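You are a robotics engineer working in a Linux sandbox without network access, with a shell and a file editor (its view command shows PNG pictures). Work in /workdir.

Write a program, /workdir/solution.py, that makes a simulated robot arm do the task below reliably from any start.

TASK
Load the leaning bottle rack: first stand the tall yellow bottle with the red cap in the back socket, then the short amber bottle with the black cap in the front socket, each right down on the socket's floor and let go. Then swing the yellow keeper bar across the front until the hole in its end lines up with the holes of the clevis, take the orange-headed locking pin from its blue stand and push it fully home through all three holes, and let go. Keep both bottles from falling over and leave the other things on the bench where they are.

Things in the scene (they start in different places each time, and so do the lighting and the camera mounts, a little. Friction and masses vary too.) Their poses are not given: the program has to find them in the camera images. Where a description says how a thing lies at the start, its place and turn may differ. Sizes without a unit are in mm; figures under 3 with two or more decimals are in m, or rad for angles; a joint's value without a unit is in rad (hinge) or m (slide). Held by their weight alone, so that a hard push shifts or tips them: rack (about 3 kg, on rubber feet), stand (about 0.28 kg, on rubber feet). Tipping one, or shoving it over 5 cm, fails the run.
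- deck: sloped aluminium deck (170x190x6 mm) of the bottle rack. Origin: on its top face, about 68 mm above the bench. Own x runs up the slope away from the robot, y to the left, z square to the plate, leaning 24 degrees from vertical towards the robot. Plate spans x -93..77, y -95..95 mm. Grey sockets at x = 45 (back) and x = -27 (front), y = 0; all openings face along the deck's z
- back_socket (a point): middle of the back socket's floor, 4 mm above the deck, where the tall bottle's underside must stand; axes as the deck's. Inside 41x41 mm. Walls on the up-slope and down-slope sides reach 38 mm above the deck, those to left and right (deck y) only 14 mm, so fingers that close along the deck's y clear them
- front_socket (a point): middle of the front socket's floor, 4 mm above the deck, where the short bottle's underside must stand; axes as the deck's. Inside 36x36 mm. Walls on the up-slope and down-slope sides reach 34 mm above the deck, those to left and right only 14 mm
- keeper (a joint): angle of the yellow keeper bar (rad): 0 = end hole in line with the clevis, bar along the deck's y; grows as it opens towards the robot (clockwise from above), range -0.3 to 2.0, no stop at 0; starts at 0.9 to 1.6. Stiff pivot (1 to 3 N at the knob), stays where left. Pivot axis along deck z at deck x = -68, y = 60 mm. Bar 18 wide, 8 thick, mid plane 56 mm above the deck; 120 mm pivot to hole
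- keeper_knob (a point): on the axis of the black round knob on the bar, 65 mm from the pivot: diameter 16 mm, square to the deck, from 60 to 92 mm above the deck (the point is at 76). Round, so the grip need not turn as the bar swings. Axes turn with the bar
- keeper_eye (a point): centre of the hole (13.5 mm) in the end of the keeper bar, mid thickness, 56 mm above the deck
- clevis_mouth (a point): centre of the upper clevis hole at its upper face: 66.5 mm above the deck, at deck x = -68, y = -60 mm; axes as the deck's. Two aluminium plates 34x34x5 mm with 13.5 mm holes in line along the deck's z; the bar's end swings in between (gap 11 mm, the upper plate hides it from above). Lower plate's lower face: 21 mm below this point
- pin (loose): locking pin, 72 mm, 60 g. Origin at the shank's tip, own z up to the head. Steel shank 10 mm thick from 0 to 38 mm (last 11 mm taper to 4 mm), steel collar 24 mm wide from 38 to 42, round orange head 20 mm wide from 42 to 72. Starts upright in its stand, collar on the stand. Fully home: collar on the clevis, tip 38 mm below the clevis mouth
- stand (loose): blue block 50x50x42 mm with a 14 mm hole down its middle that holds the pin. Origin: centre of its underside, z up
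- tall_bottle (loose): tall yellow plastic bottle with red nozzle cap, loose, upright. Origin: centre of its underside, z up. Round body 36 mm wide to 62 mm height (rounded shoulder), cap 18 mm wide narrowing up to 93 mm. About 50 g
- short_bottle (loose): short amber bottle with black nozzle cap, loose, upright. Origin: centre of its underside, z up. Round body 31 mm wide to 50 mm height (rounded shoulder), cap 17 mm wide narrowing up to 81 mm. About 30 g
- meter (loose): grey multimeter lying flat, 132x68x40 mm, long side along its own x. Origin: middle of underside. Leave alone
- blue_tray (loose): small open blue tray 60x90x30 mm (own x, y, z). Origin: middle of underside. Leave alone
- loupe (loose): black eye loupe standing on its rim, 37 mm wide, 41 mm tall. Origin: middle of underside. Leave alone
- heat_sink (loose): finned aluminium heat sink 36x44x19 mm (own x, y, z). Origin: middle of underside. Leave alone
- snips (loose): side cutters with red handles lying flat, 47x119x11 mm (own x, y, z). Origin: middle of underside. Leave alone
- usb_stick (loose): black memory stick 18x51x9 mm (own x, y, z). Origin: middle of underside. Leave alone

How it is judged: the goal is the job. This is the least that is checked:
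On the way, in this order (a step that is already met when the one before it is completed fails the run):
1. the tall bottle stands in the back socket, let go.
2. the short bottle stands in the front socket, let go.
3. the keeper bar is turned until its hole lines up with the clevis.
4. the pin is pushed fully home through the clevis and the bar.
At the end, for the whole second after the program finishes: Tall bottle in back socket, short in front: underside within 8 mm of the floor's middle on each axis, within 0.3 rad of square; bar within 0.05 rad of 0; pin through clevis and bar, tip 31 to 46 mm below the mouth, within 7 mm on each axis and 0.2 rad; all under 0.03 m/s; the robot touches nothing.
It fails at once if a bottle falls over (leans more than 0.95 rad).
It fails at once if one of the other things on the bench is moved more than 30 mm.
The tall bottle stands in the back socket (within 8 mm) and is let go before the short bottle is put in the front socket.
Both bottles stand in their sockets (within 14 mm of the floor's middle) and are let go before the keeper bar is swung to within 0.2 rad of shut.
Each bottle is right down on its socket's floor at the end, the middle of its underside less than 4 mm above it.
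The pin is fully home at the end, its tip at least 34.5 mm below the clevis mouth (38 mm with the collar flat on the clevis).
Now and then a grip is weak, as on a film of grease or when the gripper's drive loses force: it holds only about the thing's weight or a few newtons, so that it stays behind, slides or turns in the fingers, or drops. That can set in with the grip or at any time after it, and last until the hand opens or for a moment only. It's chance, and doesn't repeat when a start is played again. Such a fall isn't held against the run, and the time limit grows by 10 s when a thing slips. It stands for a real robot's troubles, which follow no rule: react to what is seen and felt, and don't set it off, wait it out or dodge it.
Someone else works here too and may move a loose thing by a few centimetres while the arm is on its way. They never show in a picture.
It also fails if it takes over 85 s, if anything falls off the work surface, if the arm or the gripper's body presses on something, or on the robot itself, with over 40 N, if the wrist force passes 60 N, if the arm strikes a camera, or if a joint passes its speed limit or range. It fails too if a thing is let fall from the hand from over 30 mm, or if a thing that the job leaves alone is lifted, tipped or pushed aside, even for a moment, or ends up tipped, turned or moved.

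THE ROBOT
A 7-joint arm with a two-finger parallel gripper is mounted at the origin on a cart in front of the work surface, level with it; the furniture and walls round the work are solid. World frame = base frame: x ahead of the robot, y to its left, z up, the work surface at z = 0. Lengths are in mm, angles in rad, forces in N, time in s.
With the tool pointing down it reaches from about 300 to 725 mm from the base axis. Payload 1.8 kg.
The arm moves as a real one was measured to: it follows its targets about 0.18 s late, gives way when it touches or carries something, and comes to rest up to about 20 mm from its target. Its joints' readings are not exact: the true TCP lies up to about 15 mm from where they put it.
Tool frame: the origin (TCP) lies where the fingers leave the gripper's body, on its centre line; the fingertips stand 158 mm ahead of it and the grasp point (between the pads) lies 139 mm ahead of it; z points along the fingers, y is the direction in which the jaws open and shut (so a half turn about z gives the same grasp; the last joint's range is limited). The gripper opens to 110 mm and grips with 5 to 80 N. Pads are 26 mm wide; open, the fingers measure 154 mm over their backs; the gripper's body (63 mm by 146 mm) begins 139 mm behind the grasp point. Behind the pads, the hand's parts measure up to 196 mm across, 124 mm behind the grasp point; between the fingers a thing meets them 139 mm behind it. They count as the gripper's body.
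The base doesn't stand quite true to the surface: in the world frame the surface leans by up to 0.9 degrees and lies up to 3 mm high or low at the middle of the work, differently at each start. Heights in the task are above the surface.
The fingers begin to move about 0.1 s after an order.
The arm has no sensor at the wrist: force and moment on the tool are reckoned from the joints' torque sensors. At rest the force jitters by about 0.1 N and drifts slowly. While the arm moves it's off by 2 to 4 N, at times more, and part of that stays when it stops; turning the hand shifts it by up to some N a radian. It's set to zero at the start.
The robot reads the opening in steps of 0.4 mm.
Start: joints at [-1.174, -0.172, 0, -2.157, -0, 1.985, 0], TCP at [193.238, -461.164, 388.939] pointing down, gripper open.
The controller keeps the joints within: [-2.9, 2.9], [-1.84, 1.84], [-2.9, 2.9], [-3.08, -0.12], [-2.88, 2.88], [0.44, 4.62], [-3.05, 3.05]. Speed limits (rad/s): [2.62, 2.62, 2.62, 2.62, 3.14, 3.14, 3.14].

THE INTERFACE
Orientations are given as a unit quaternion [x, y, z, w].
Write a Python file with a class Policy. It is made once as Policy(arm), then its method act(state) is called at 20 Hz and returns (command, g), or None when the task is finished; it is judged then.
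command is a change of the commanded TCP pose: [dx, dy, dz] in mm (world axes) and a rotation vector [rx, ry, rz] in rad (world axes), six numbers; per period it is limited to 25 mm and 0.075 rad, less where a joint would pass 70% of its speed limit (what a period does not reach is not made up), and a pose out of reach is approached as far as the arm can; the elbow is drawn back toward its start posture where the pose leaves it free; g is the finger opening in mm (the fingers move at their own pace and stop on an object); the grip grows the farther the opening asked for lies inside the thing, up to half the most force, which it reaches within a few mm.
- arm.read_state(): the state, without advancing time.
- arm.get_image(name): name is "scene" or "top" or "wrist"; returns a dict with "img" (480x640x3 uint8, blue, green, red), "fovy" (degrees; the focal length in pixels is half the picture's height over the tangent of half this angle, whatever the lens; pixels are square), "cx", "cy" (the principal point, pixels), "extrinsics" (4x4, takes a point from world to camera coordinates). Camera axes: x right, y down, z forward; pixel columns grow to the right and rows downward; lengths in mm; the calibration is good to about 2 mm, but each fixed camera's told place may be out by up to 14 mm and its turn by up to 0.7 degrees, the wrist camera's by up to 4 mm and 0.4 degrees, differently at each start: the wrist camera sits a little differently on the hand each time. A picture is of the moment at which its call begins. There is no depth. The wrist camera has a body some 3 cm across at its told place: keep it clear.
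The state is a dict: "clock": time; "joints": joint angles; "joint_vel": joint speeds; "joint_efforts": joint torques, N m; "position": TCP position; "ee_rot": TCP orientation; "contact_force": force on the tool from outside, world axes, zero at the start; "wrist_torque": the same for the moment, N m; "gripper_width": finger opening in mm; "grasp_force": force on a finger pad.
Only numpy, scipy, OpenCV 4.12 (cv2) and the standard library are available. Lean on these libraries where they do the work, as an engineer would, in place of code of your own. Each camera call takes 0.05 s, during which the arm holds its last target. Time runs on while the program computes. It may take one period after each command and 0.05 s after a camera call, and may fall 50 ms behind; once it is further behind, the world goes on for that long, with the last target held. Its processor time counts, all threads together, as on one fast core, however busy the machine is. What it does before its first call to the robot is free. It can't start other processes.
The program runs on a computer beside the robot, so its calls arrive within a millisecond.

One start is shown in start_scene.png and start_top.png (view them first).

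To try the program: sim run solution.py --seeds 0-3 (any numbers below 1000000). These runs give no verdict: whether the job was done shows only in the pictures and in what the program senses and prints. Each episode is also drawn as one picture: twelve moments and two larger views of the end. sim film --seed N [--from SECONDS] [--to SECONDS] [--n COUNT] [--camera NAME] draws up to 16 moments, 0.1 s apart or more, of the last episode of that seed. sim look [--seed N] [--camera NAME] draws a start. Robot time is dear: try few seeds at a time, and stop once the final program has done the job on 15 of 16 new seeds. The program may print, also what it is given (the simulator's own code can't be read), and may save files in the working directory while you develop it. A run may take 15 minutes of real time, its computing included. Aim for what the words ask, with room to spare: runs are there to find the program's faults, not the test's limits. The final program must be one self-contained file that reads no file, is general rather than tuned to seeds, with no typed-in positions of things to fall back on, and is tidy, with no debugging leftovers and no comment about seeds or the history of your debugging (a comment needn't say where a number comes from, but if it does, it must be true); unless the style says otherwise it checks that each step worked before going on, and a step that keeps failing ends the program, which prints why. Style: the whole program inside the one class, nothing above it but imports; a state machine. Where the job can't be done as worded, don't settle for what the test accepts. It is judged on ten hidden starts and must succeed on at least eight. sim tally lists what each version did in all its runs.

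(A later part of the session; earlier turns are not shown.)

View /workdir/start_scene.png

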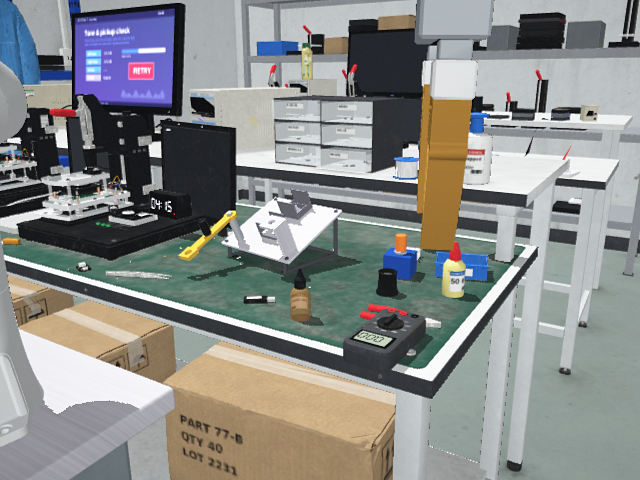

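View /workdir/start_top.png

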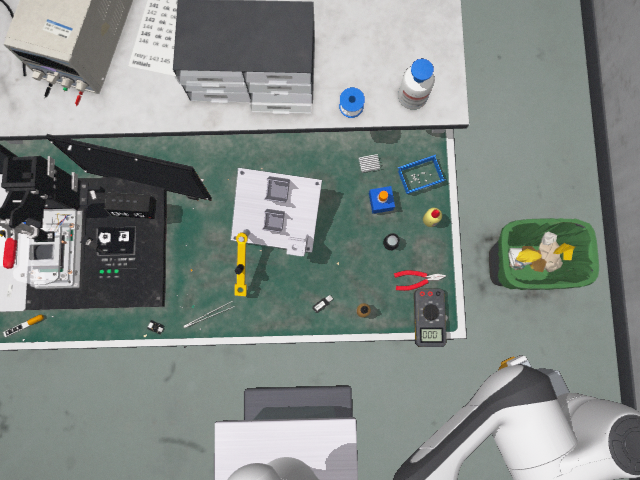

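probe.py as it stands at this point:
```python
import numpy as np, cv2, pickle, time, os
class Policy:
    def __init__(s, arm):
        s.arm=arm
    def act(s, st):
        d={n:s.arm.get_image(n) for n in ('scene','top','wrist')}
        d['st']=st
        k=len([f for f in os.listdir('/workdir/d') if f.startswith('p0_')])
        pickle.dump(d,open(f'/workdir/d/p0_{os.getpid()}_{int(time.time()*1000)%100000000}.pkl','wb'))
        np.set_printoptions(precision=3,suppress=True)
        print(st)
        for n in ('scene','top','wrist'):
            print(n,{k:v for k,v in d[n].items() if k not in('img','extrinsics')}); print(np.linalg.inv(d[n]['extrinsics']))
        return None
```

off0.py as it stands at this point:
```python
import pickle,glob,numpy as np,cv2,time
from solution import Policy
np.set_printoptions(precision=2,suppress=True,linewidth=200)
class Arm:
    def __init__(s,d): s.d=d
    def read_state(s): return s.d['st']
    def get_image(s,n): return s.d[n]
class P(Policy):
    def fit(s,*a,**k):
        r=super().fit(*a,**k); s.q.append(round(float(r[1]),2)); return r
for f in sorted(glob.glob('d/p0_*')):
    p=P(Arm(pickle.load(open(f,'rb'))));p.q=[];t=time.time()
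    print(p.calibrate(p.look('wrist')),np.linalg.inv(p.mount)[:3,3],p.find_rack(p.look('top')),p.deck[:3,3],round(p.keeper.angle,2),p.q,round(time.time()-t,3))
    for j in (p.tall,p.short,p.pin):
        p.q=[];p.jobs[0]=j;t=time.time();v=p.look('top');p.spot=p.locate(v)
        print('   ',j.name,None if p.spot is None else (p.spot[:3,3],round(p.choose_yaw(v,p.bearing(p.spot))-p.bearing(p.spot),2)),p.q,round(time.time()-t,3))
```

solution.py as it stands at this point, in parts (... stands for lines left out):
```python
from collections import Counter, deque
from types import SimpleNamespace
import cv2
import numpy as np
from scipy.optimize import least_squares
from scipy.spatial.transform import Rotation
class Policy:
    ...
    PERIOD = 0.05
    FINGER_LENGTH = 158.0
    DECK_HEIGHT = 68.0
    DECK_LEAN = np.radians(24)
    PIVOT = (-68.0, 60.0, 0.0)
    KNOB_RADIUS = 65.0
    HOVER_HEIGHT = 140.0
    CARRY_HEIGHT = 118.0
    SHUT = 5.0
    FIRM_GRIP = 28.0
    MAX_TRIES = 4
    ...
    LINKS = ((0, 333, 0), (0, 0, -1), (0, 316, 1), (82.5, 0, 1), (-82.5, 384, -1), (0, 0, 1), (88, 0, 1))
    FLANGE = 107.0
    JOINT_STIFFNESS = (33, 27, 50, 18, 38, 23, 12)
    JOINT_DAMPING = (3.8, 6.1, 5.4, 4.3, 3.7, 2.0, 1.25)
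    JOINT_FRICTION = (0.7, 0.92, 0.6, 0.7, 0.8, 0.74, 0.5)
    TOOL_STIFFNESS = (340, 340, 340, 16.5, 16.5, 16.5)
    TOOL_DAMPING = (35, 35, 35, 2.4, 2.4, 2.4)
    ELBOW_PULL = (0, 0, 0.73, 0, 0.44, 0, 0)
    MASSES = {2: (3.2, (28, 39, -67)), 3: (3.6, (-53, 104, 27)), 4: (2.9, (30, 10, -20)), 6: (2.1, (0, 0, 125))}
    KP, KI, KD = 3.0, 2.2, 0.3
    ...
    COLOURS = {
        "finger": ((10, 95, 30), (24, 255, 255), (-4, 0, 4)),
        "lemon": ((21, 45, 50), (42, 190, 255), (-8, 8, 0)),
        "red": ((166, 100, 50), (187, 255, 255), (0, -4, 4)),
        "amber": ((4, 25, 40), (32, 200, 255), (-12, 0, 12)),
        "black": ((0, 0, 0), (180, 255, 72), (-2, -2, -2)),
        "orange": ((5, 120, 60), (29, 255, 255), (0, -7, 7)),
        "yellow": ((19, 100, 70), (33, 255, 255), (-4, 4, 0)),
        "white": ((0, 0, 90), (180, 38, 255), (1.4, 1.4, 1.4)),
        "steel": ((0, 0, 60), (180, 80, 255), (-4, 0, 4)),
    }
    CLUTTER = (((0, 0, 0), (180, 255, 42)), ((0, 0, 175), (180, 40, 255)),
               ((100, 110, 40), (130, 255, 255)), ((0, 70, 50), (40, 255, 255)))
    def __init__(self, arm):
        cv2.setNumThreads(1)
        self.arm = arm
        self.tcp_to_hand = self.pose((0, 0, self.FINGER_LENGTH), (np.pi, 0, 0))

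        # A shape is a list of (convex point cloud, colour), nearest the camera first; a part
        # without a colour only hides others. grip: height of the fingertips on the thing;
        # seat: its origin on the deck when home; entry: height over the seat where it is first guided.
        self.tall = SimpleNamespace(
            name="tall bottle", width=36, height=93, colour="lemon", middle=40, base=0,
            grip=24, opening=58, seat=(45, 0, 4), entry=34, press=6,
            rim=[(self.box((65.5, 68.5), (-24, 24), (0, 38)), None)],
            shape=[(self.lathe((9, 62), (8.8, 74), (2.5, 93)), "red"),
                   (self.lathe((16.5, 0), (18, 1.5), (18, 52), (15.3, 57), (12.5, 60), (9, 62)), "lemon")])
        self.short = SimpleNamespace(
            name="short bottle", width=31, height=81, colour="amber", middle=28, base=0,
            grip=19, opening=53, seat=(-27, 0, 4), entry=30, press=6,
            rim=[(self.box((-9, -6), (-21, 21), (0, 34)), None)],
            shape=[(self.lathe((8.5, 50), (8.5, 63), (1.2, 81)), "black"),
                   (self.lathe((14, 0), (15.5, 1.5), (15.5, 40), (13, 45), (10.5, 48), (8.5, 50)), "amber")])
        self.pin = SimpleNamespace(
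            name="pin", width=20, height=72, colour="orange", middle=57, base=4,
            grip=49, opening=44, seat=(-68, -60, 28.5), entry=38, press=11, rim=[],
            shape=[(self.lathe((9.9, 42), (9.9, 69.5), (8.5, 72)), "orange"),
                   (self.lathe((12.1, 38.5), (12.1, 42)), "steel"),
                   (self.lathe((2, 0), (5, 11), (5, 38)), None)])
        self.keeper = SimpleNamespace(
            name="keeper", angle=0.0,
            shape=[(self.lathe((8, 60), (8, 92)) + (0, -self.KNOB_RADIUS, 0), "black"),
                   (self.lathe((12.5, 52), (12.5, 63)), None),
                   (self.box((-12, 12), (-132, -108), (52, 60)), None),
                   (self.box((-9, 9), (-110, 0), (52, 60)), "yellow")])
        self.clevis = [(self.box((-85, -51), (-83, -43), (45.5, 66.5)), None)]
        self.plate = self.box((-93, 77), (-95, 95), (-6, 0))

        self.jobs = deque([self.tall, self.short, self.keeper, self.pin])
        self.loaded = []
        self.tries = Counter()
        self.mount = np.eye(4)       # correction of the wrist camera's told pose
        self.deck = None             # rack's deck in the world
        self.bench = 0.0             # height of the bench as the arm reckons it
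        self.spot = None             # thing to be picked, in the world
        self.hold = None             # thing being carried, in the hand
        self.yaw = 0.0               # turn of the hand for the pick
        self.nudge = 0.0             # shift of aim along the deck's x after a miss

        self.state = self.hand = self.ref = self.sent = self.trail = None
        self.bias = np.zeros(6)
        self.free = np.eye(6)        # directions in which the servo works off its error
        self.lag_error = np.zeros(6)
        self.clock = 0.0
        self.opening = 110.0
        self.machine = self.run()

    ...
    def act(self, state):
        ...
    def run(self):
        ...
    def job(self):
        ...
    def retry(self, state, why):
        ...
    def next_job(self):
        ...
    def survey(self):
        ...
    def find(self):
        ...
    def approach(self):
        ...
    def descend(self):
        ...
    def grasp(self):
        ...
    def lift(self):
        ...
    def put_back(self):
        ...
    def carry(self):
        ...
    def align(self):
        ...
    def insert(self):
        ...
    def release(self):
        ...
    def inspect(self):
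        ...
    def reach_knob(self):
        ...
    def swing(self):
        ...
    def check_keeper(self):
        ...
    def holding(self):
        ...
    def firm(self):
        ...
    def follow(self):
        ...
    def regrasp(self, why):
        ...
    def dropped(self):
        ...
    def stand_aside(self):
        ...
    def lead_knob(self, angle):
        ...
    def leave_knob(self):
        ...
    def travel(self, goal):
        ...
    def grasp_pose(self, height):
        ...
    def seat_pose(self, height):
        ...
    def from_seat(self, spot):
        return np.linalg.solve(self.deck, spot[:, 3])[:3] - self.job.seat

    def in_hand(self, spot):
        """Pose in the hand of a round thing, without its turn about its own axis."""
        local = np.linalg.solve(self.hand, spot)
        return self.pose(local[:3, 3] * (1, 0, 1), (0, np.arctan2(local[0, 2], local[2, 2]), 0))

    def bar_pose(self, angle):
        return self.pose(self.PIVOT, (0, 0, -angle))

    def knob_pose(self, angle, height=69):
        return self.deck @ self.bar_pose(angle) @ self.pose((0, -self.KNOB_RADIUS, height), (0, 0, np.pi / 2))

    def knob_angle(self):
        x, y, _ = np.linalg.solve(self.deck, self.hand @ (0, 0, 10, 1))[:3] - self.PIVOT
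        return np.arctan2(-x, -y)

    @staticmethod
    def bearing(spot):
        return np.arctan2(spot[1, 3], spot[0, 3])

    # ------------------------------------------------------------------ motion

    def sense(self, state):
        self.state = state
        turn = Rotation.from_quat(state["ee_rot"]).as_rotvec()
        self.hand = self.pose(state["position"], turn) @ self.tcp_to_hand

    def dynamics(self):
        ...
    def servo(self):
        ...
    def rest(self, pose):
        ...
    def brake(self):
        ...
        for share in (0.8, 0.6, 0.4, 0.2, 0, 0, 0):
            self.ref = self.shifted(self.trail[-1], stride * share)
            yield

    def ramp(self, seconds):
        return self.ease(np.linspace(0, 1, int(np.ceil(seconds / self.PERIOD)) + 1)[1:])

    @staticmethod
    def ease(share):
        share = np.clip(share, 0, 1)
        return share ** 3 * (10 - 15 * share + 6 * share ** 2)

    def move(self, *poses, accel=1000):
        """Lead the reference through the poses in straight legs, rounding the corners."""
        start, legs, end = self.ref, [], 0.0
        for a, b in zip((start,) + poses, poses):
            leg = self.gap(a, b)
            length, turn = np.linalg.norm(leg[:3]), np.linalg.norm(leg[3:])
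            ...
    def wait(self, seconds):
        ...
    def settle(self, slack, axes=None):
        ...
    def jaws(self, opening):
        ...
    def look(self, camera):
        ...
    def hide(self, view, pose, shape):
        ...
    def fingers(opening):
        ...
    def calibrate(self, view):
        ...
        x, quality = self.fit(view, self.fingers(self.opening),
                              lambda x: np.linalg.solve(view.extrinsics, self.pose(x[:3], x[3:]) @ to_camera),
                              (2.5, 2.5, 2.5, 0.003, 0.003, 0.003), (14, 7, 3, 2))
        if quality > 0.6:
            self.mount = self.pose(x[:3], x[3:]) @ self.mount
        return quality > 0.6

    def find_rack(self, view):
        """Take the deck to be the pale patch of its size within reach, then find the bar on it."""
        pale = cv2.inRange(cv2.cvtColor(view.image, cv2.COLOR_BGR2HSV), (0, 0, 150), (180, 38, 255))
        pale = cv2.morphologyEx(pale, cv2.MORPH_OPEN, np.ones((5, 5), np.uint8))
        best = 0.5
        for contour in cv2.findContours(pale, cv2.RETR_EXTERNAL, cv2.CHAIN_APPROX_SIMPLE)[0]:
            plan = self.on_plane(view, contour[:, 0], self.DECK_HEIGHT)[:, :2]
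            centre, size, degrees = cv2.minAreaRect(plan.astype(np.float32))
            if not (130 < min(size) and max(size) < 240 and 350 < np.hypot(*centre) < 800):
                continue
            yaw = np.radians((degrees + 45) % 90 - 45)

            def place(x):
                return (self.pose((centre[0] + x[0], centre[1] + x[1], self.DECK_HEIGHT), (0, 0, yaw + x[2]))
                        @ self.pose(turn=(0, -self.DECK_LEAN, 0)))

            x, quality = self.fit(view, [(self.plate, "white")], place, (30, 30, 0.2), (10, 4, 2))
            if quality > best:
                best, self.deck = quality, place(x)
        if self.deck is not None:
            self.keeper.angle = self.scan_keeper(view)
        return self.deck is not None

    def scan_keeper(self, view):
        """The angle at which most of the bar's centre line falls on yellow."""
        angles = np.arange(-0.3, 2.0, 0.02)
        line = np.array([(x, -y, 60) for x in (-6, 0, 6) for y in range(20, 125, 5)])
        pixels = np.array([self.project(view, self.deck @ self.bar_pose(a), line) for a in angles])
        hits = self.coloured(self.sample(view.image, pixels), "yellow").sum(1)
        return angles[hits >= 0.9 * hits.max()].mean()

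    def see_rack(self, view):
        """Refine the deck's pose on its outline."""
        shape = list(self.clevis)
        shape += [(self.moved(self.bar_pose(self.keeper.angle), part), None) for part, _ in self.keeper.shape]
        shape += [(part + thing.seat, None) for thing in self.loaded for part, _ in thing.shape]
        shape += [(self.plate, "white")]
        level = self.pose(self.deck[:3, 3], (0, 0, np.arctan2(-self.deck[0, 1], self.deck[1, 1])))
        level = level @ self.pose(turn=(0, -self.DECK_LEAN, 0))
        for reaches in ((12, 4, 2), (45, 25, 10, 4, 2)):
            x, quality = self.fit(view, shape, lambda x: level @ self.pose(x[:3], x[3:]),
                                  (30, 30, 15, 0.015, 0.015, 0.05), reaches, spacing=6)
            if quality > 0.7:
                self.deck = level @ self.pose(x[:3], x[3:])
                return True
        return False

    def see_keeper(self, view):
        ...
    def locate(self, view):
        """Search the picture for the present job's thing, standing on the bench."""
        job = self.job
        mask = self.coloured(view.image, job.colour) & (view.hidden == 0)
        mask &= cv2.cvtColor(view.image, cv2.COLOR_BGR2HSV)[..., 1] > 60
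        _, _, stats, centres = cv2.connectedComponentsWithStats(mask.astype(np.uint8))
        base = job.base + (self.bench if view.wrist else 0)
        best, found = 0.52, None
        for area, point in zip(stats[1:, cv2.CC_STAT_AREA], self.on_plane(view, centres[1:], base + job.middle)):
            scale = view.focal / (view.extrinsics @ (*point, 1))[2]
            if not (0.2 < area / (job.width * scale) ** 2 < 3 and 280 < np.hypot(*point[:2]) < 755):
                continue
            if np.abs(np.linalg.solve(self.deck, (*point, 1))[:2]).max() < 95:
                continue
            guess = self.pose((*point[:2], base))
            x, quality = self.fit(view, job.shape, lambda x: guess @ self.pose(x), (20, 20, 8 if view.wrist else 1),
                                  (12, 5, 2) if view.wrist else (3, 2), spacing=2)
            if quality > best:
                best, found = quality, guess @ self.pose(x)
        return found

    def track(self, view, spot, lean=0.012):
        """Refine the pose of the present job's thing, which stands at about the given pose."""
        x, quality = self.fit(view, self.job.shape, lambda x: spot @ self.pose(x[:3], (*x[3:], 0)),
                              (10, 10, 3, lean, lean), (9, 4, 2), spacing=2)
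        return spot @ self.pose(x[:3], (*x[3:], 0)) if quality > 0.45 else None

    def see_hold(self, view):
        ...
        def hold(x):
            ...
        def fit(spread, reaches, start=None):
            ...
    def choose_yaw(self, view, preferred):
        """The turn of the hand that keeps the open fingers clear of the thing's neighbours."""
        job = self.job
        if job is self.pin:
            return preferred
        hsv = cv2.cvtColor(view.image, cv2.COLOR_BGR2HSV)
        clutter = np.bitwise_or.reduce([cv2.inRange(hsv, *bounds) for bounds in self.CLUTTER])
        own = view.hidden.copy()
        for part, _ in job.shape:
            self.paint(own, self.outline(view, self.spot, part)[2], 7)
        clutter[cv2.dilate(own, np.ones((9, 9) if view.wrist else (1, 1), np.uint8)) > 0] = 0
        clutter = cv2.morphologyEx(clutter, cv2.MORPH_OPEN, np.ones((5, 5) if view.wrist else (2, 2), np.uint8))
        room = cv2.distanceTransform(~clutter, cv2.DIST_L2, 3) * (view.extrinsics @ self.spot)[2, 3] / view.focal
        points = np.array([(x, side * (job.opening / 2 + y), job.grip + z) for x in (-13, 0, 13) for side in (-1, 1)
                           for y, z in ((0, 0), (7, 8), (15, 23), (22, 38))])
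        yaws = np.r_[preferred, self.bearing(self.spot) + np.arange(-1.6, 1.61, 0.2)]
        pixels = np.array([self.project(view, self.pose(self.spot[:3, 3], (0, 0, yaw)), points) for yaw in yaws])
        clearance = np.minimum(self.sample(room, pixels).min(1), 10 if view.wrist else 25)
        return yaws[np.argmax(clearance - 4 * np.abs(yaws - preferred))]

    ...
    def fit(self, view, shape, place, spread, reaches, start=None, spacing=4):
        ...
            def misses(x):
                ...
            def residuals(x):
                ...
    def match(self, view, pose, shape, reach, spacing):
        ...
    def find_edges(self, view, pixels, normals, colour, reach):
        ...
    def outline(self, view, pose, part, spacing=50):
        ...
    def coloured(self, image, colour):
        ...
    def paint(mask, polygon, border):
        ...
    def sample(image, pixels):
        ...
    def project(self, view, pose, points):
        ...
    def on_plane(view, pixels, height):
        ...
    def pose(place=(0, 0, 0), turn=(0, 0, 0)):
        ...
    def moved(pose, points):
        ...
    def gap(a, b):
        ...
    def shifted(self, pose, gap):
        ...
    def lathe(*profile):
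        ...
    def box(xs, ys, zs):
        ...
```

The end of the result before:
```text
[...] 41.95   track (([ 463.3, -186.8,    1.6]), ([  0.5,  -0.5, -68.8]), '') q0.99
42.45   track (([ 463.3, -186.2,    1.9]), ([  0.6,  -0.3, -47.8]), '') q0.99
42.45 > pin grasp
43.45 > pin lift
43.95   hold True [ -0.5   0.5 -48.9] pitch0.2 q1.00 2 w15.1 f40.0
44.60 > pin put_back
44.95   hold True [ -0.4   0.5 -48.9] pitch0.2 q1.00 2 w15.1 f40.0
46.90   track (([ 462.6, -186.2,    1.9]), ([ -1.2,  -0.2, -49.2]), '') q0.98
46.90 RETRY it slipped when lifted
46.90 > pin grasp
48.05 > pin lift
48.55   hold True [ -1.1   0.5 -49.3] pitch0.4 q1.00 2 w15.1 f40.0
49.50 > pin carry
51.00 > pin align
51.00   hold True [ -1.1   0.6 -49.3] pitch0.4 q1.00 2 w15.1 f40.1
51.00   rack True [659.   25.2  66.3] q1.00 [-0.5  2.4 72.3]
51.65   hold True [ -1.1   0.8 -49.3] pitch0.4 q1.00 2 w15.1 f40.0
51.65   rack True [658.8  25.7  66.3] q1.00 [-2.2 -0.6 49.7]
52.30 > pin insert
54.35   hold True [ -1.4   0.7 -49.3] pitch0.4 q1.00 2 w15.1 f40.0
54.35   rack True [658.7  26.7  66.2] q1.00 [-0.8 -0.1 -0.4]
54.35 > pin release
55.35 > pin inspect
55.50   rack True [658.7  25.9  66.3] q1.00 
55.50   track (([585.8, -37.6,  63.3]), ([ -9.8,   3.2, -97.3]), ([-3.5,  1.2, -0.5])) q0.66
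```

```bash
cd /workdir; (cat dev.py; echo "INJ=[('short bottle','carry',28,1,5),('pin','carry',26,2,2.5)]"; cat inj_tail.py) > inj.py; sim run inj.py --seeds 5,19 | grep -v drawn; for t in 4711 6372; do sed 's/array//g' d/r$t.txt | cut -c1-150 | grep -A22 "pin carry"; done
sed -i 's/^        np.set_print.*//; /print(/d; /for n in (.scene.,.top.,.wrist.):$/d' probe.py; sim run probe.py --seeds 100-139 >/dev/null; python3 off0.py > o.txt; grep -c True o.txt; grep -E "None|False" o.txt; python3 - <<'E'
import re,collections
d=collections.defaultdict(list)
for l in open('/workdir/o.txt'):
    q=eval(re.findall(r'\[[0-9., ]*\]',l)[-1])
    if l.startswith('True'): d['cal'].append((q[0],0));q=q[1:];k='rack'
    else: k=l.split()[0];xy=[float(x) for x in re.findall(r'-?[\d.]+',l.split('[')[1])[:2]];d['r'].append(((xy[0]**2+xy[1]**2)**.5,0))
    q=sorted(q)[::-1]+[0];d[k].append((q[0],q[1]))
for k,v in d.items(): print(k,sorted(x[0] for x in v)[:4],max(x[0] for x in v),max(x[1] for x in v))
E
cat > yw.py <<'E'
import glob,pickle,numpy as np,cv2
from solution import Policy
class P(Policy):
    def sample(s,im,px):
        r=Policy.sample(im,px)
        if im.ndim==2: s.room=r.min(1);s.im=im
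        return r
ims=[];out=[]
for f in sorted(glob.glob('d/r*.pkl')):
    views,log,lines=pickle.load(open(f,'rb'));p=P(None);J={j.name:j for j in p.jobs}
    for v in views:
        if v.cur in('approach','find') and v.job!='pin':
            v.hidden=v.hidden0.copy();p.jobs[0]=J[v.job];p.deck=v.pre['deck'];p.bench=v.pre['bench'];p.spot=p.locate(v)
            if p.spot is None: continue
            pref=np.arctan2(v.hand[1,0],v.hand[0,0]) if v.wrist else p.bearing(p.spot);y=p.choose_yaw(v,pref)
            ys=np.r_[pref,p.bearing(p.spot)+np.arange(-1.6,1.61,.2)];c=p.room[np.abs(ys-y).argmin()]
            if not v.wrist: top=c;continue
            im=v.image.copy();im[p.im==0]=(255,0,255);cv2.putText(im,f'{f[3:7]} {top:.0f} {p.room[0]:.0f} {y-pref:.1f}',(130,90),0,1,(0,255,255),2);out.append((p.room[0],top,round(y-pref,1),im[60:400,120:520]))
out.sort(key=lambda o:o[0]);print([(int(o[0]),int(o[1]),float(o[2])) for o in out])
cv2.imwrite('v.png',np.vstack([np.hstack([o[3] for o in out[i:i+4]]) for i in(0,4,8)]))
E
python3 yw.py
```

View /workdir/v.png

```text
seed 5: ran (56.7 s)
  peaks (forces smoothed over 0.04 s; joint_speed as a share of its limit): {'wrist_N': 10.67, 'joint_speed': 0.49}
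  printed:
    tag 4711
       ~ 21.10 carry force 0.0 width 32.5
       ~ 21.15 carry force 40.4 width 27.2
       ~ 40.40 carry force 0.0 width 20.4
       ~ 40.55 carry force 0.0 width 7.9
    41.4 s, pin: it left the fingers; trying again.
    42.0 s, pin: not seen in its place; trying again.
    44.0 s, pin: not seen from above; trying again.
    46.8 s, pin: not seen from the wrist; trying again.
    49.6 s, pin: not seen from the wrist; trying again.
    52.5 s, pin: not seen from the wrist; trying again.
    Giving up on the pin: not seen from the wrist, 4 times.
    Stopped with the job unfinished.
seed 19: ran (51.6 s)
  peaks (forces smoothed over 0.04 s; joint_speed as a share of its limit): {'wrist_N': 9.92, 'joint_speed': 0.52}
  printed:
    tag 6372
    8.3 s, tall bottle: it slipped when lifted; trying again.
       ~ 25.00 carry force 0.0 width 32.1
       ~ 25.05 carry force 41.6 width 26.1
       ~ 44.85 carry force 0.5 width 19.7
       ~ 45.00 carry force 0.0 width 7.9
    45.8 s, pin: it left the fingers; trying again.
    46.4 s, pin: not seen in its place; trying again.
    48.6 s, pin: not seen from above; trying again.
    49.1 s, pin: not seen from above; trying again.
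    49.7 s, pin: not seen from above; trying again.
    Giving up on the pin: not seen from above, 4 times.
    Stopped with the job unfinished.
2 run
39.00 > pin carry
41.40 RETRY it left the fingers
41.40 > pin release
41.85 > pin inspect
42.00   rack True [635.8  39.   70.8] q1.00 
42.00   track None q0.00
42.00 RETRY not seen in its place
42.00 > pin find
42.10   locate None [0.35]
44.00 RETRY not seen from above
44.00 > pin find
44.05   locate (([424.3,  -7.9,   4. ]), ([0., 0., 1.])) [0.6, 0.35]
44.05 > pin approach
45.45   locate None [0.32]
46.85 RETRY not seen from the wrist
46.85 > pin find
46.90   locate (([424.3,  -7.8,   4. ]), ([0., 0., 1.])) [0.6, 0.3]
46.90 > pin approach
48.30   locate None [0.33, 0.0]
49.70 RETRY not seen from the wrist
49.70 > pin find
49.75   locate (([424.3,  -7.7,   4. ]), ([0., 0., 1.])) [0.53, 0.3]
49.75 > pin approach
43.45 > pin carry
45.85 RETRY it left the fingers
45.85 > pin release
46.30 > pin inspect
46.45   rack True [675.4 -16.2  71.3] q1.00 
46.45   track None q0.11
46.45 RETRY not seen in its place
46.45 > pin find
46.55   locate None [0.44, 0.35]
48.65 RETRY not seen from above
48.65 > pin find
48.70   locate None [0.44, 0.35]
49.20 RETRY not seen from above
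49.20 > pin find
49.25   locate None [0.44, 0.35]
49.75 RETRY not seen from above
49.75 > pin find
49.80   locate None [0.44, 0.35]
50.30 RETRY not seen from above
31
cal [0.82, 0.87, 0.88, 0.92] 0.98 0
rack [0.78, 0.81, 0.85, 0.87] 0.91 0.32
r [409.69837222034454, 410.3940842653559, 434.3364640460204, 436.73658742999766] 722.1975434048499 0
tall [0.53, 0.61, 0.65, 0.68] 1.0 0.3
short [0.65, 0.78, 0.8, 0.8] 1.0 0.64
pin [0.82, 0.88, 0.88, 0.94] 1.0 0.56
[(0, 29, -0.6), (0, 27, -0.6), (0, 23, 0.3), (0, 0, 0.0), (1, 38, 1.0), (2, 28, -0.2), (5, 33, -0.2), (5, 20, -0.4), (9, 28, -0.0), (9, 20, 0.0), (10, 19, 0.0), (11, 29, 0.0), (11, 25, 0.0), (12, 27, 0.0), (13, 27, 0.0), (14, 26, 0.0), (15, 29, 0.0), (16, 41, 0.0), (17, 28, 0.0), (19, 53, 0.0), (19, 38, 0.0), (28, 50, 0.0), (30, 31, 0.0), (31, 64, 0.0), (34, 54, 0.0), (34, 26, 0.0), (34, 34, 0.0), (34, 29, 0.0), (35, 30, 0.0), (39, 31, 0.0), (39, 30, 0.0), (41, 54, 0.0), (41, 59, 0.0), (41, 38, 0.0), (45, 31, 0.0), (46, 29, 0.0), (48, 27, 0.0), (48, 29, 0.0), (48, 29, 0.0), (49, 33, 0.0), (50, 54, 0.0), (52, 28, 0.0), (58, 37, 0.0), (58, 25, 0.0), (60, 74, 0.0), (62, 39, 0.0), (73, 56, 0.0)]
Traceback (most recent call last):
  File "/workdir/off0.py", line 13, in <module>
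    print(p.calibrate(p.look('wrist')),np.linalg.inv(p.mount)[:3,3],p.find_rack(p.look('top')),p.deck[:3,3],round(p.keeper.angle,2),p.q,round(time.time()-t,3))
                                                                                               ~~~~~~^^^^^^
TypeError: 'NoneType' object is not subscriptable
```

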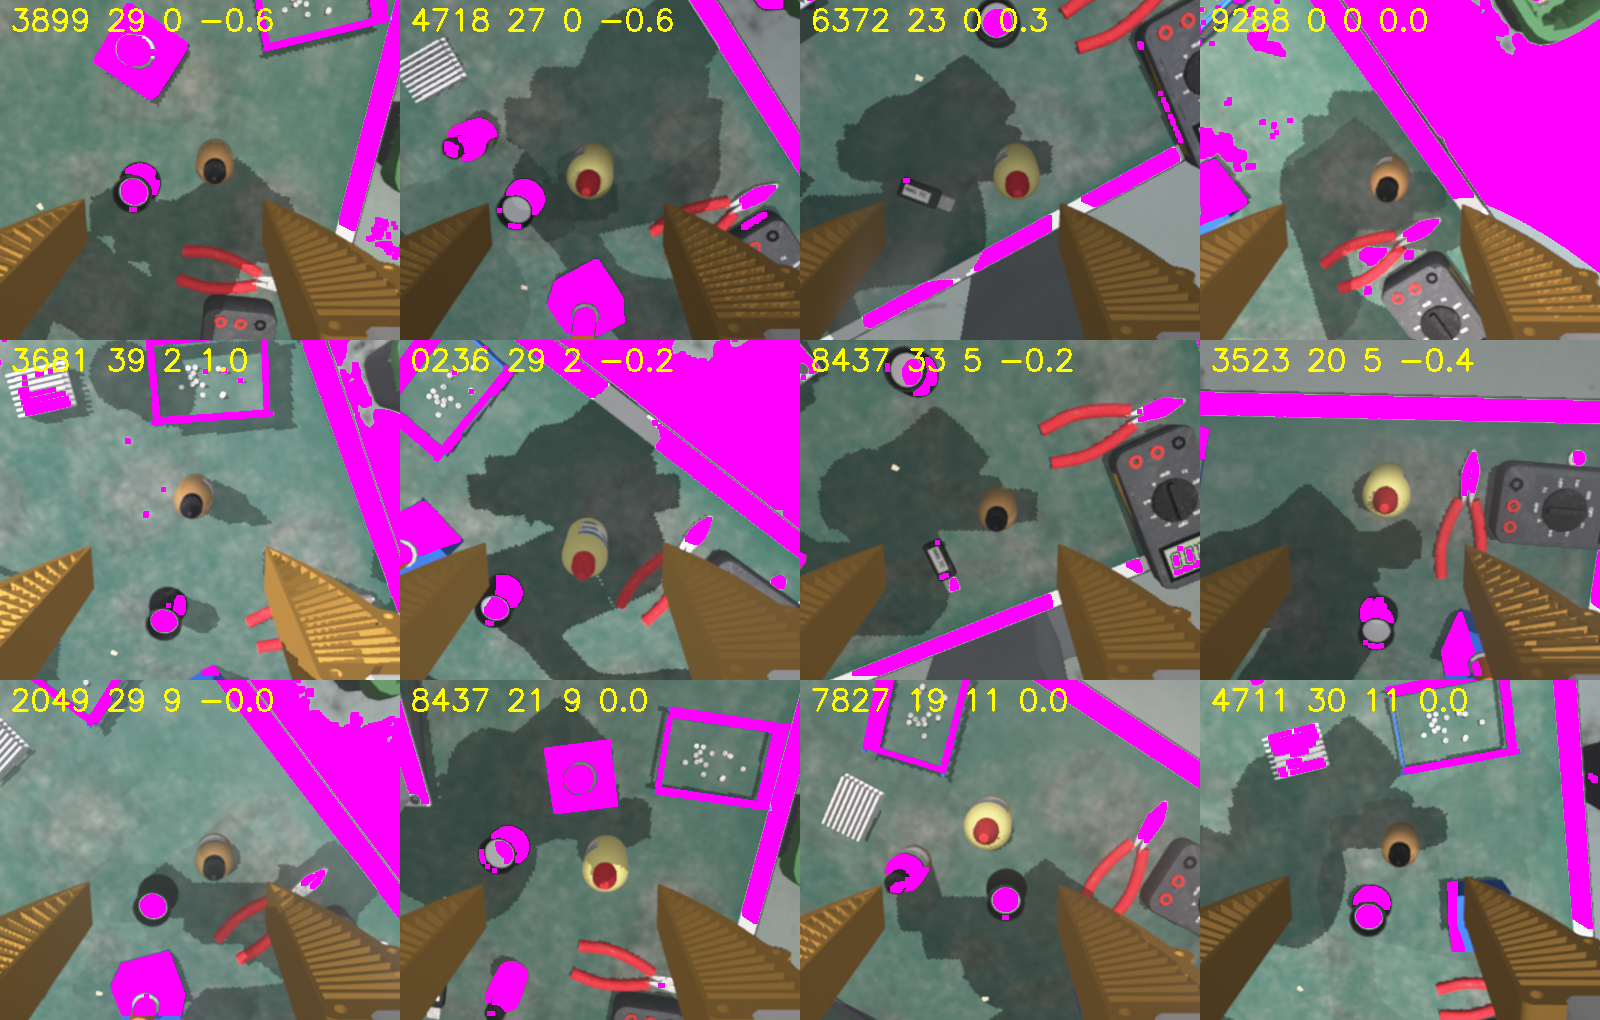

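```bash
cd /workdir; cat > off1.py <<'E'
import pickle,glob,numpy as np,cv2,time
from solution import Policy
class Arm:
    def __init__(s,d): s.d=d
    def read_state(s): return s.d['st']
    def get_image(s,n): return s.d[n]
class P(Policy):
    def fit(s,v,sh,pl,*a,**k):
        r=super().fit(v,sh,pl,*a,**k); s.q.append((round(float(r[1]),2),pl(r[0]))); return r
rows=[];ims=[];import collections;D=collections.defaultdict(list)
def note(k,p,v,lim,lim2):
    q=sorted(p.q,key=lambda x:-x[0])+[(0,None)]*2;D[k].append((q[0][0],q[1][0]))
    if q[0][0]<lim or q[1][0]>lim2:
        im=v.image.copy()
        for a,T in q[:2]:
            if T is not None: u=p.project(v,T,np.array([[0,0,40.]]))[0].astype(int).tolist();cv2.putText(im,str(a),(u[0]+10,u[1]),0,.4,(0,255,255))
        im=cv2.resize(im[90:380,160:500],None,fx=1.6,fy=1.6);cv2.putText(im,k,(5,25),0,1,(0,0,255),2);ims.append(im)
    p.q=[]
for f in sorted(glob.glob('d/p0_*')):
    p=P(Arm(pickle.load(open(f,'rb'))));p.q=[];p.calibrate(p.look('wrist'));D['cal'].append((p.q[0][0],0));p.q=[]
    v=p.look('top');ok=p.find_rack(v);note('rack',p,v,.7,.45)
    if not ok: print(f);continue
    for j in (p.tall,p.short,p.pin):
        p.jobs[0]=j;v=p.look('top');p.locate(v);note(j.name,p,v,.62,.52)
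for k,v in D.items(): print(k,sorted(x[0] for x in v)[:5],sorted(x[1] for x in v)[-3:])
ims=ims[:9]
if ims:
    while len(ims)%3: ims.append(ims[0]*0)
    cv2.imwrite('v.png',np.vstack([np.hstack(ims[i:i+3]) for i in range(0,len(ims),3)]))
E
python3 off1.py
```

View /workdir/v.png

```text
d/p0_2931_27092263.pkl
cal [0.82, 0.84, 0.87, 0.88, 0.92] [0, 0, 0]
rack [0.25, 0.78, 0.79, 0.81, 0.82] [0.32, 0.33, 0.33]
tall bottle [0.53, 0.61, 0.62, 0.62, 0.65] [0.25, 0.26, 0.3]
short bottle [0.65, 0.77, 0.78, 0.8, 0.8] [0.62, 0.62, 0.64]
pin [0.82, 0.88, 0.88, 0.88, 0.88] [0.5, 0.5, 0.56]
```

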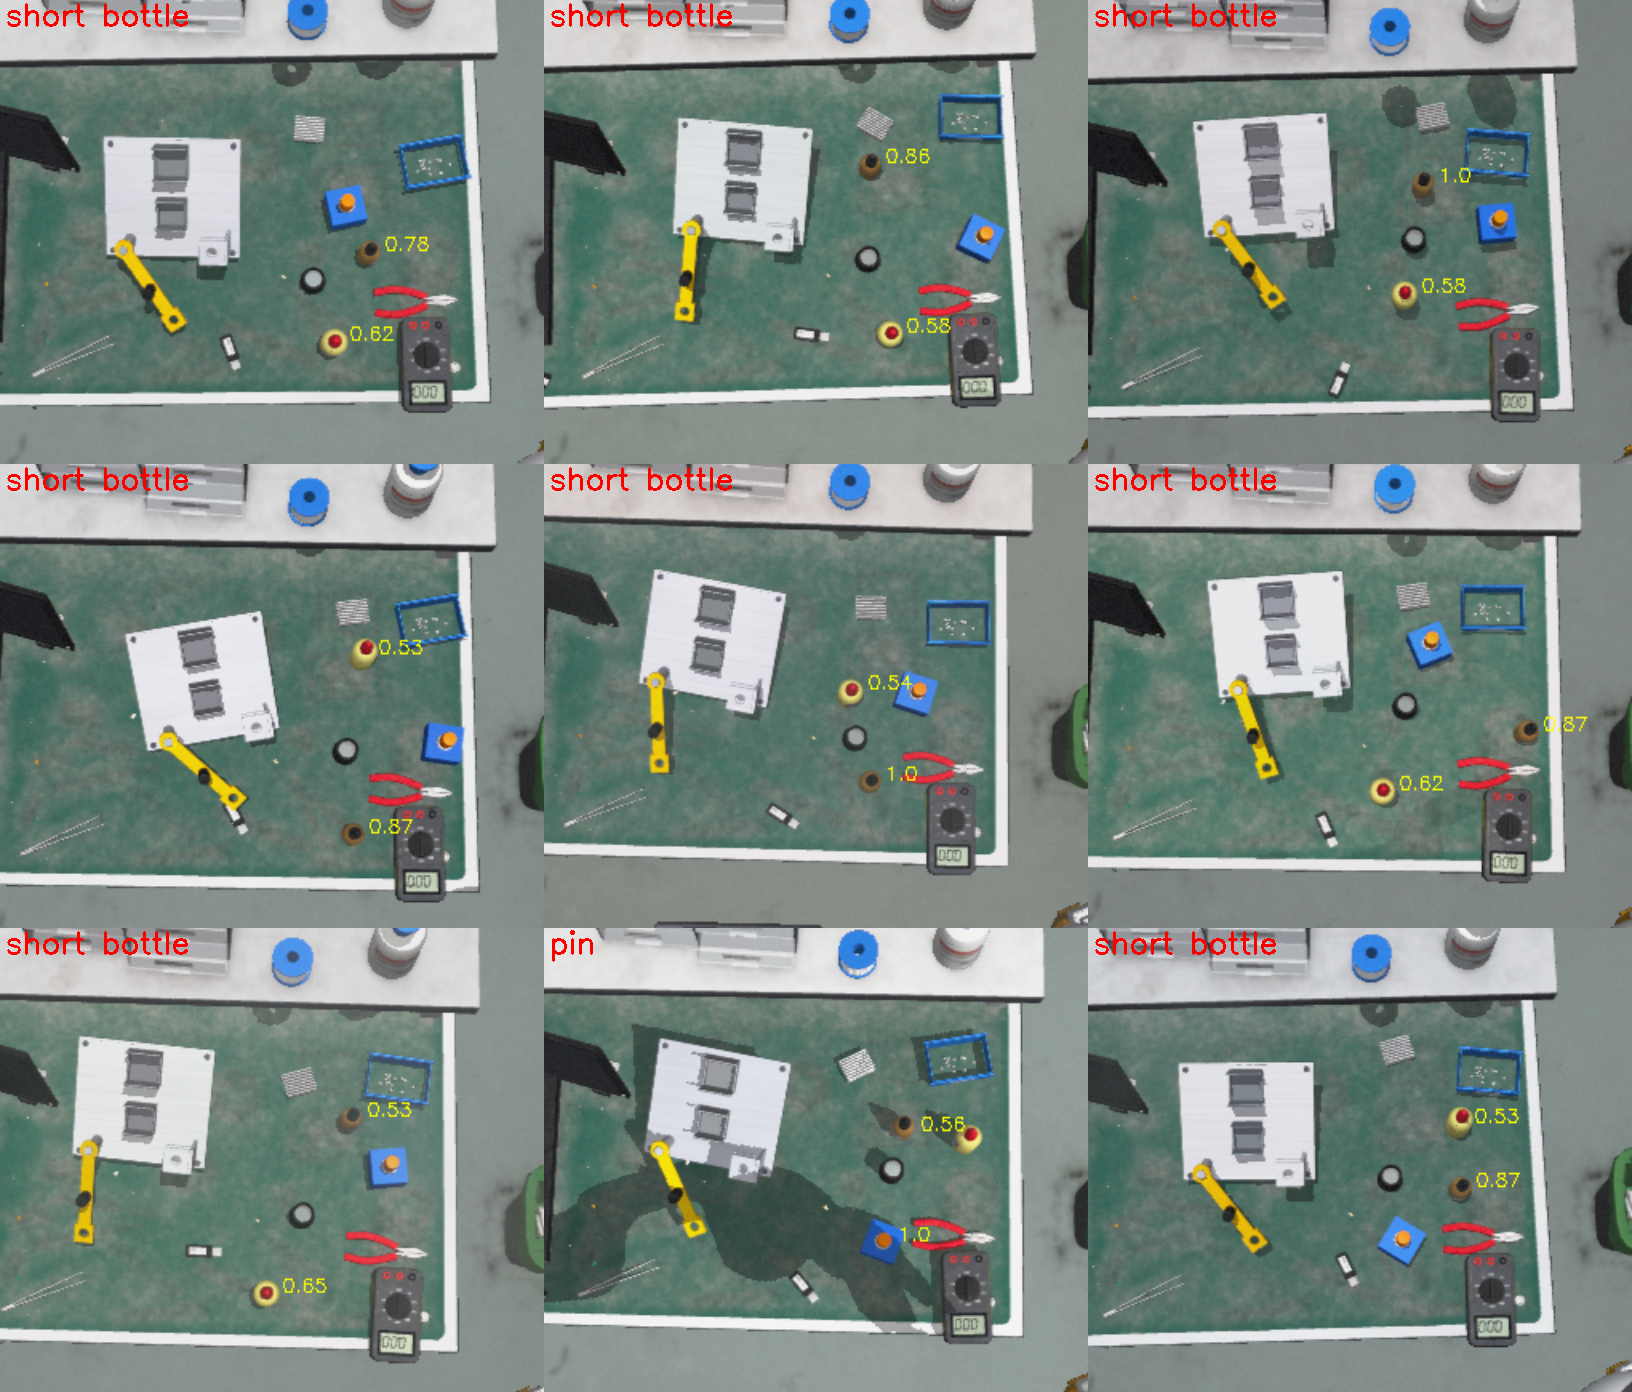

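```bash
cd /workdir; python3 - <<'E'
import pickle,cv2,numpy as np
im=pickle.load(open('d/p0_2931_27092263.pkl','rb'))['top']['img']
pale = cv2.inRange(cv2.cvtColor(im, cv2.COLOR_BGR2HSV), (0, 0, 150), (180, 38, 255))
pale = cv2.morphologyEx(pale, cv2.MORPH_OPEN, np.ones((5, 5), np.uint8))
cv2.imwrite('v.png',np.hstack([im,cv2.cvtColor(pale,8)]))
E
```

View /workdir/v.png

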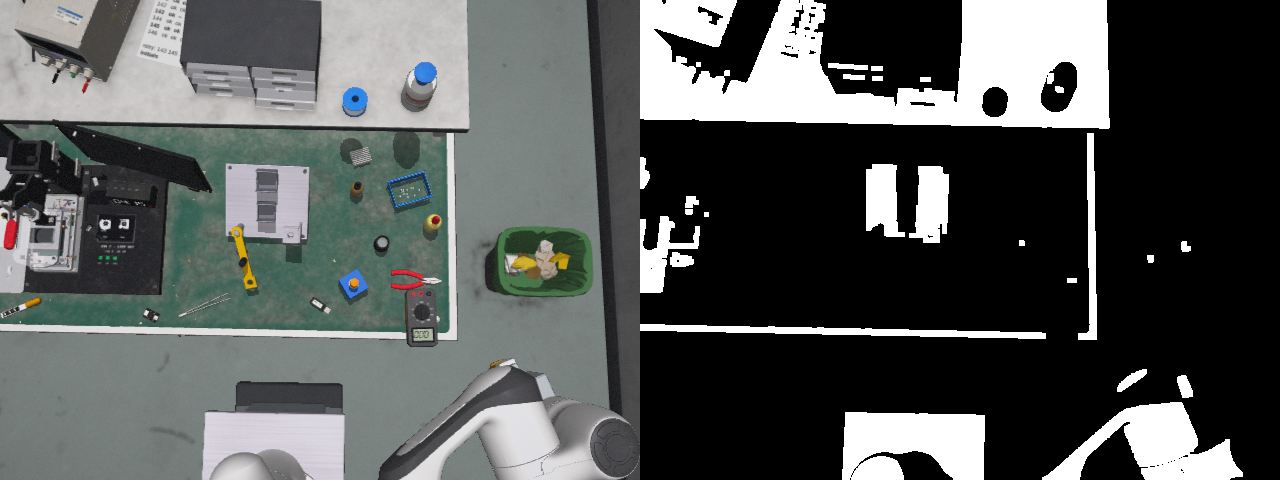

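```bash
cd /workdir; python3 - <<'E'
s=open('solution.py').read()
def rep(a,b):
    global s
    assert a in s,a
    s=s.replace(a,b)
a=s.index('    def find_rack(self');b=s.index('    def scan_keeper')
s=s[:a]+'''    def find_rack(self, view):
        """Take the deck to be the pale patch within reach that fits its outline, then find the bar on it."""
        best = 0.5
        for patch in self.pale_patches(view):
            plan = self.on_plane(view, patch[:, 0], self.DECK_HEIGHT)[:, :2]
            centre, size, degrees = cv2.minAreaRect(plan.astype(np.float32))
            if not (130 < min(size) and max(size) < 240 and self.in_reach(centre)):
                continue
            yaw = np.radians((degrees + 45) % 90 - 45)

            def place(x):
                return self.leaning((centre[0] + x[0], centre[1] + x[1], self.DECK_HEIGHT), yaw + x[2])

            x, quality = self.fit(view, self.plate, place, (30, 30, 0.2), (10, 4, 2))
            if quality > best:
                best, self.deck = quality, place(x)
        if self.deck is not None:
            self.keeper.angle = self.scan_keeper(view)
        return self.deck is not None

    @staticmethod
    def pale_patches(view):
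        """Contours of pale areas, at several brightnesses, with and without bridging shadows."""
        hsv = cv2.cvtColor(view.image, cv2.COLOR_BGR2HSV)
        for brightness in (175, 145, 110):
            pale = cv2.inRange(hsv, (0, 0, brightness), (180, 38, 255))
            pale = cv2.morphologyEx(pale, cv2.MORPH_OPEN, np.ones((5, 5), np.uint8))
            for mask in (pale, cv2.morphologyEx(pale, cv2.MORPH_CLOSE, np.ones((1, 27), np.uint8))):
                yield from cv2.findContours(mask, cv2.RETR_EXTERNAL, cv2.CHAIN_APPROX_SIMPLE)[0]

'''+s[b:]
rep("self.plate = self.box((-93, 77), (-95, 95), (-6, 0))",'self.plate = [(self.box((-93, 77), (-95, 95), (-6, 0)), "white")]')
rep('shape += [(self.plate, "white")]','shape += self.plate')
rep('''        level = self.pose(self.deck[:3, 3], (0, 0, np.arctan2(-self.deck[0, 1], self.deck[1, 1])))
        level = level @ self.pose(turn=(0, -self.DECK_LEAN, 0))
''','''        level = self.leaning(self.deck[:3, 3], np.arctan2(-self.deck[0, 1], self.deck[1, 1]))
''')
rep('''    def bar_pose(self''','''    def leaning(self, place, yaw):
        """Pose of the deck when the rack stands level."""
        return self.pose(place, (0, 0, yaw)) @ self.pose(turn=(0, -self.DECK_LEAN, 0))

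    def bar_pose(self''')
rep('''    @staticmethod
    def bearing(spot):''','''    @staticmethod
    def in_reach(point):
        return 300 < np.hypot(point[0], point[1]) < 760

    @staticmethod
    def bearing(spot):''')
a=s.index('        best, found = 0.52');b=s.index('    def track(')
s=s[:a]+'''        spread, reaches, best = ((20, 20, 8), (12, 5, 2), 0.45) if view.wrist else ((20, 20, 1), (3, 2), 0.35)
        found = None
        for area, point in zip(stats[1:, cv2.CC_STAT_AREA], self.on_plane(view, centres[1:], base + job.middle)):
            scale = view.focal / (view.extrinsics @ (*point, 1))[2]
            if not (0.2 < area / (job.width * scale) ** 2 < 3 and self.in_reach(point)):
                continue
            if np.abs(np.linalg.solve(self.deck, (*point, 1))[:2]).max() < 95:
                continue
            guess = self.pose((*point[:2], base))
            x, quality = self.fit(view, job.shape, lambda x: guess @ self.pose(x), spread, reaches, spacing=2)
            if quality > best and self.top_share(view, guess @ self.pose(x)) > 0.5:
                best, found = quality, guess @ self.pose(x)
        return found

    def top_share(self, view, spot):
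        """The share of the thing's cap or head that shows the right colour."""
        part, colour = self.job.shape[0]
        inside = self.project(view, spot, (part + part.mean(0)) / 2)
        return self.coloured(self.sample(view.image, inside[None]), colour).mean()

'''+s[b:]
a=s.index('    CLUTTER = ');b=s.index('    def __init__')
s=s[:a]+'\n'+s[b:]
rep('''        clutter = np.bitwise_or.reduce([cv2.inRange(hsv, *bounds) for bounds in self.CLUTTER])
''','''        mat = float(np.percentile(hsv[..., 2][view.hidden == 0], 60))
        dark, pale = ((0, 0, 0), (180, 255, 0.4 * mat)), ((0, 0, min(1.45 * mat, 215)), (180, 30, 255))
        blue, warm = ((100, 110, 40), (130, 255, 255)), ((0, 70, 50), (40, 255, 255))
        clutter = np.bitwise_or.reduce([cv2.inRange(hsv, np.float64(low), np.float64(high))
                                        for low, high in (dark, pale, blue, warm)])
''')
open('solution.py','w').write(s)
E
sed -i 's/note(j.name,p,v,.62,.52)/note(j.name,p,v,.5,1)/; s/p.jobs\[0\]=j;v=p.look(.top.);p.locate(v)/p.jobs[0]=j;v=p.look("top");T=p.locate(v);D["share"+j.name].append((0,0) if T is None else (round(float(p.top_share(v,T)),2),max([0]+[q for q,U in p.q if np.abs(U-T).max()>15 and p.top_share(v,U)>.5])))/' off1.py; python3 off1.py; python3 replay.py locate | grep None; python3 yw.py
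```

View /workdir/v.png

```text
cal [0.82, 0.84, 0.87, 0.88, 0.92] [0, 0, 0]
rack [0.78, 0.79, 0.82, 0.85, 0.85] [0.91, 0.91, 0.92]
sharetall bottle [1.0, 1.0, 1.0, 1.0, 1.0] [0, 0, 0]
tall bottle [0.53, 0.61, 0.62, 0.62, 0.65] [0.25, 0.26, 0.3]
shareshort bottle [0.57, 0.94, 1.0, 1.0, 1.0] [0.33, 0.39, 0.4]
short bottle [0.65, 0.77, 0.78, 0.8, 0.8] [0.62, 0.62, 0.64]
sharepin [1.0, 1.0, 1.0, 1.0, 1.0] [0.5, 0.5, 0.56]
pin [0.82, 0.88, 0.88, 0.88, 0.88] [0.5, 0.5, 0.56]
4711 42.1 pin find None [0.35] 4ms
4711 45.5 pin approa None [0.32] 6ms
4711 48.3 pin approa None [0.33, 0.0] 7ms
4711 51.1 pin approa None [0.28, 0.0] 7ms
4711 54.0 pin approa None [0.31] 6ms
6372 48.7 pin find None [0.44, 0.35] 9ms
6372 49.8 pin find None [0.44, 0.35] 9ms
7835 9.2 tall  find None [0.33] 5ms
7835 11.5 tall  find None [0.36] 6ms
7835 12.1 tall  find None [0.39] 5ms
7835 12.6 tall  find None [0.39] 5ms
[(0, 29, 1.0), (0, 26, -0.4), (0, 29, -0.6), (0, 25, -0.6), (0, 25, 0.3), (0, 6, 0.0), (0, 29, -0.2), (2, 28, -0.2), (4, 36, -0.2), (6, 20, -0.2), (9, 20, 0.2), (10, 25, 0.0), (10, 19, 0.0), (11, 29, 0.0), (12, 27, 0.0), (13, 27, 0.0), (14, 26, 0.0), (15, 31, 0.0), (16, 39, 0.0), (17, 30, 0.0), (18, 53, 0.0), (19, 38, 0.0), (20, 25, 0.0), (24, 41, 0.0), (26, 45, 0.0), (28, 50, 0.0), (30, 31, 0.0), (30, 56, 0.0), (32, 54, 0.0), (34, 26, 0.0), (34, 34, 0.0), (34, 54, 0.0), (35, 30, 0.0), (39, 31, 0.0), (39, 30, 0.0), (39, 37, 0.0), (45, 31, 0.0), (47, 30, 0.0), (48, 27, 0.0), (48, 38, 0.0), (48, 29, 0.0), (48, 29, 0.0), (49, 33, 0.0), (51, 54, 0.0), (52, 28, 0.0), (58, 37, 0.0), (60, 74, 0.0)]
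```

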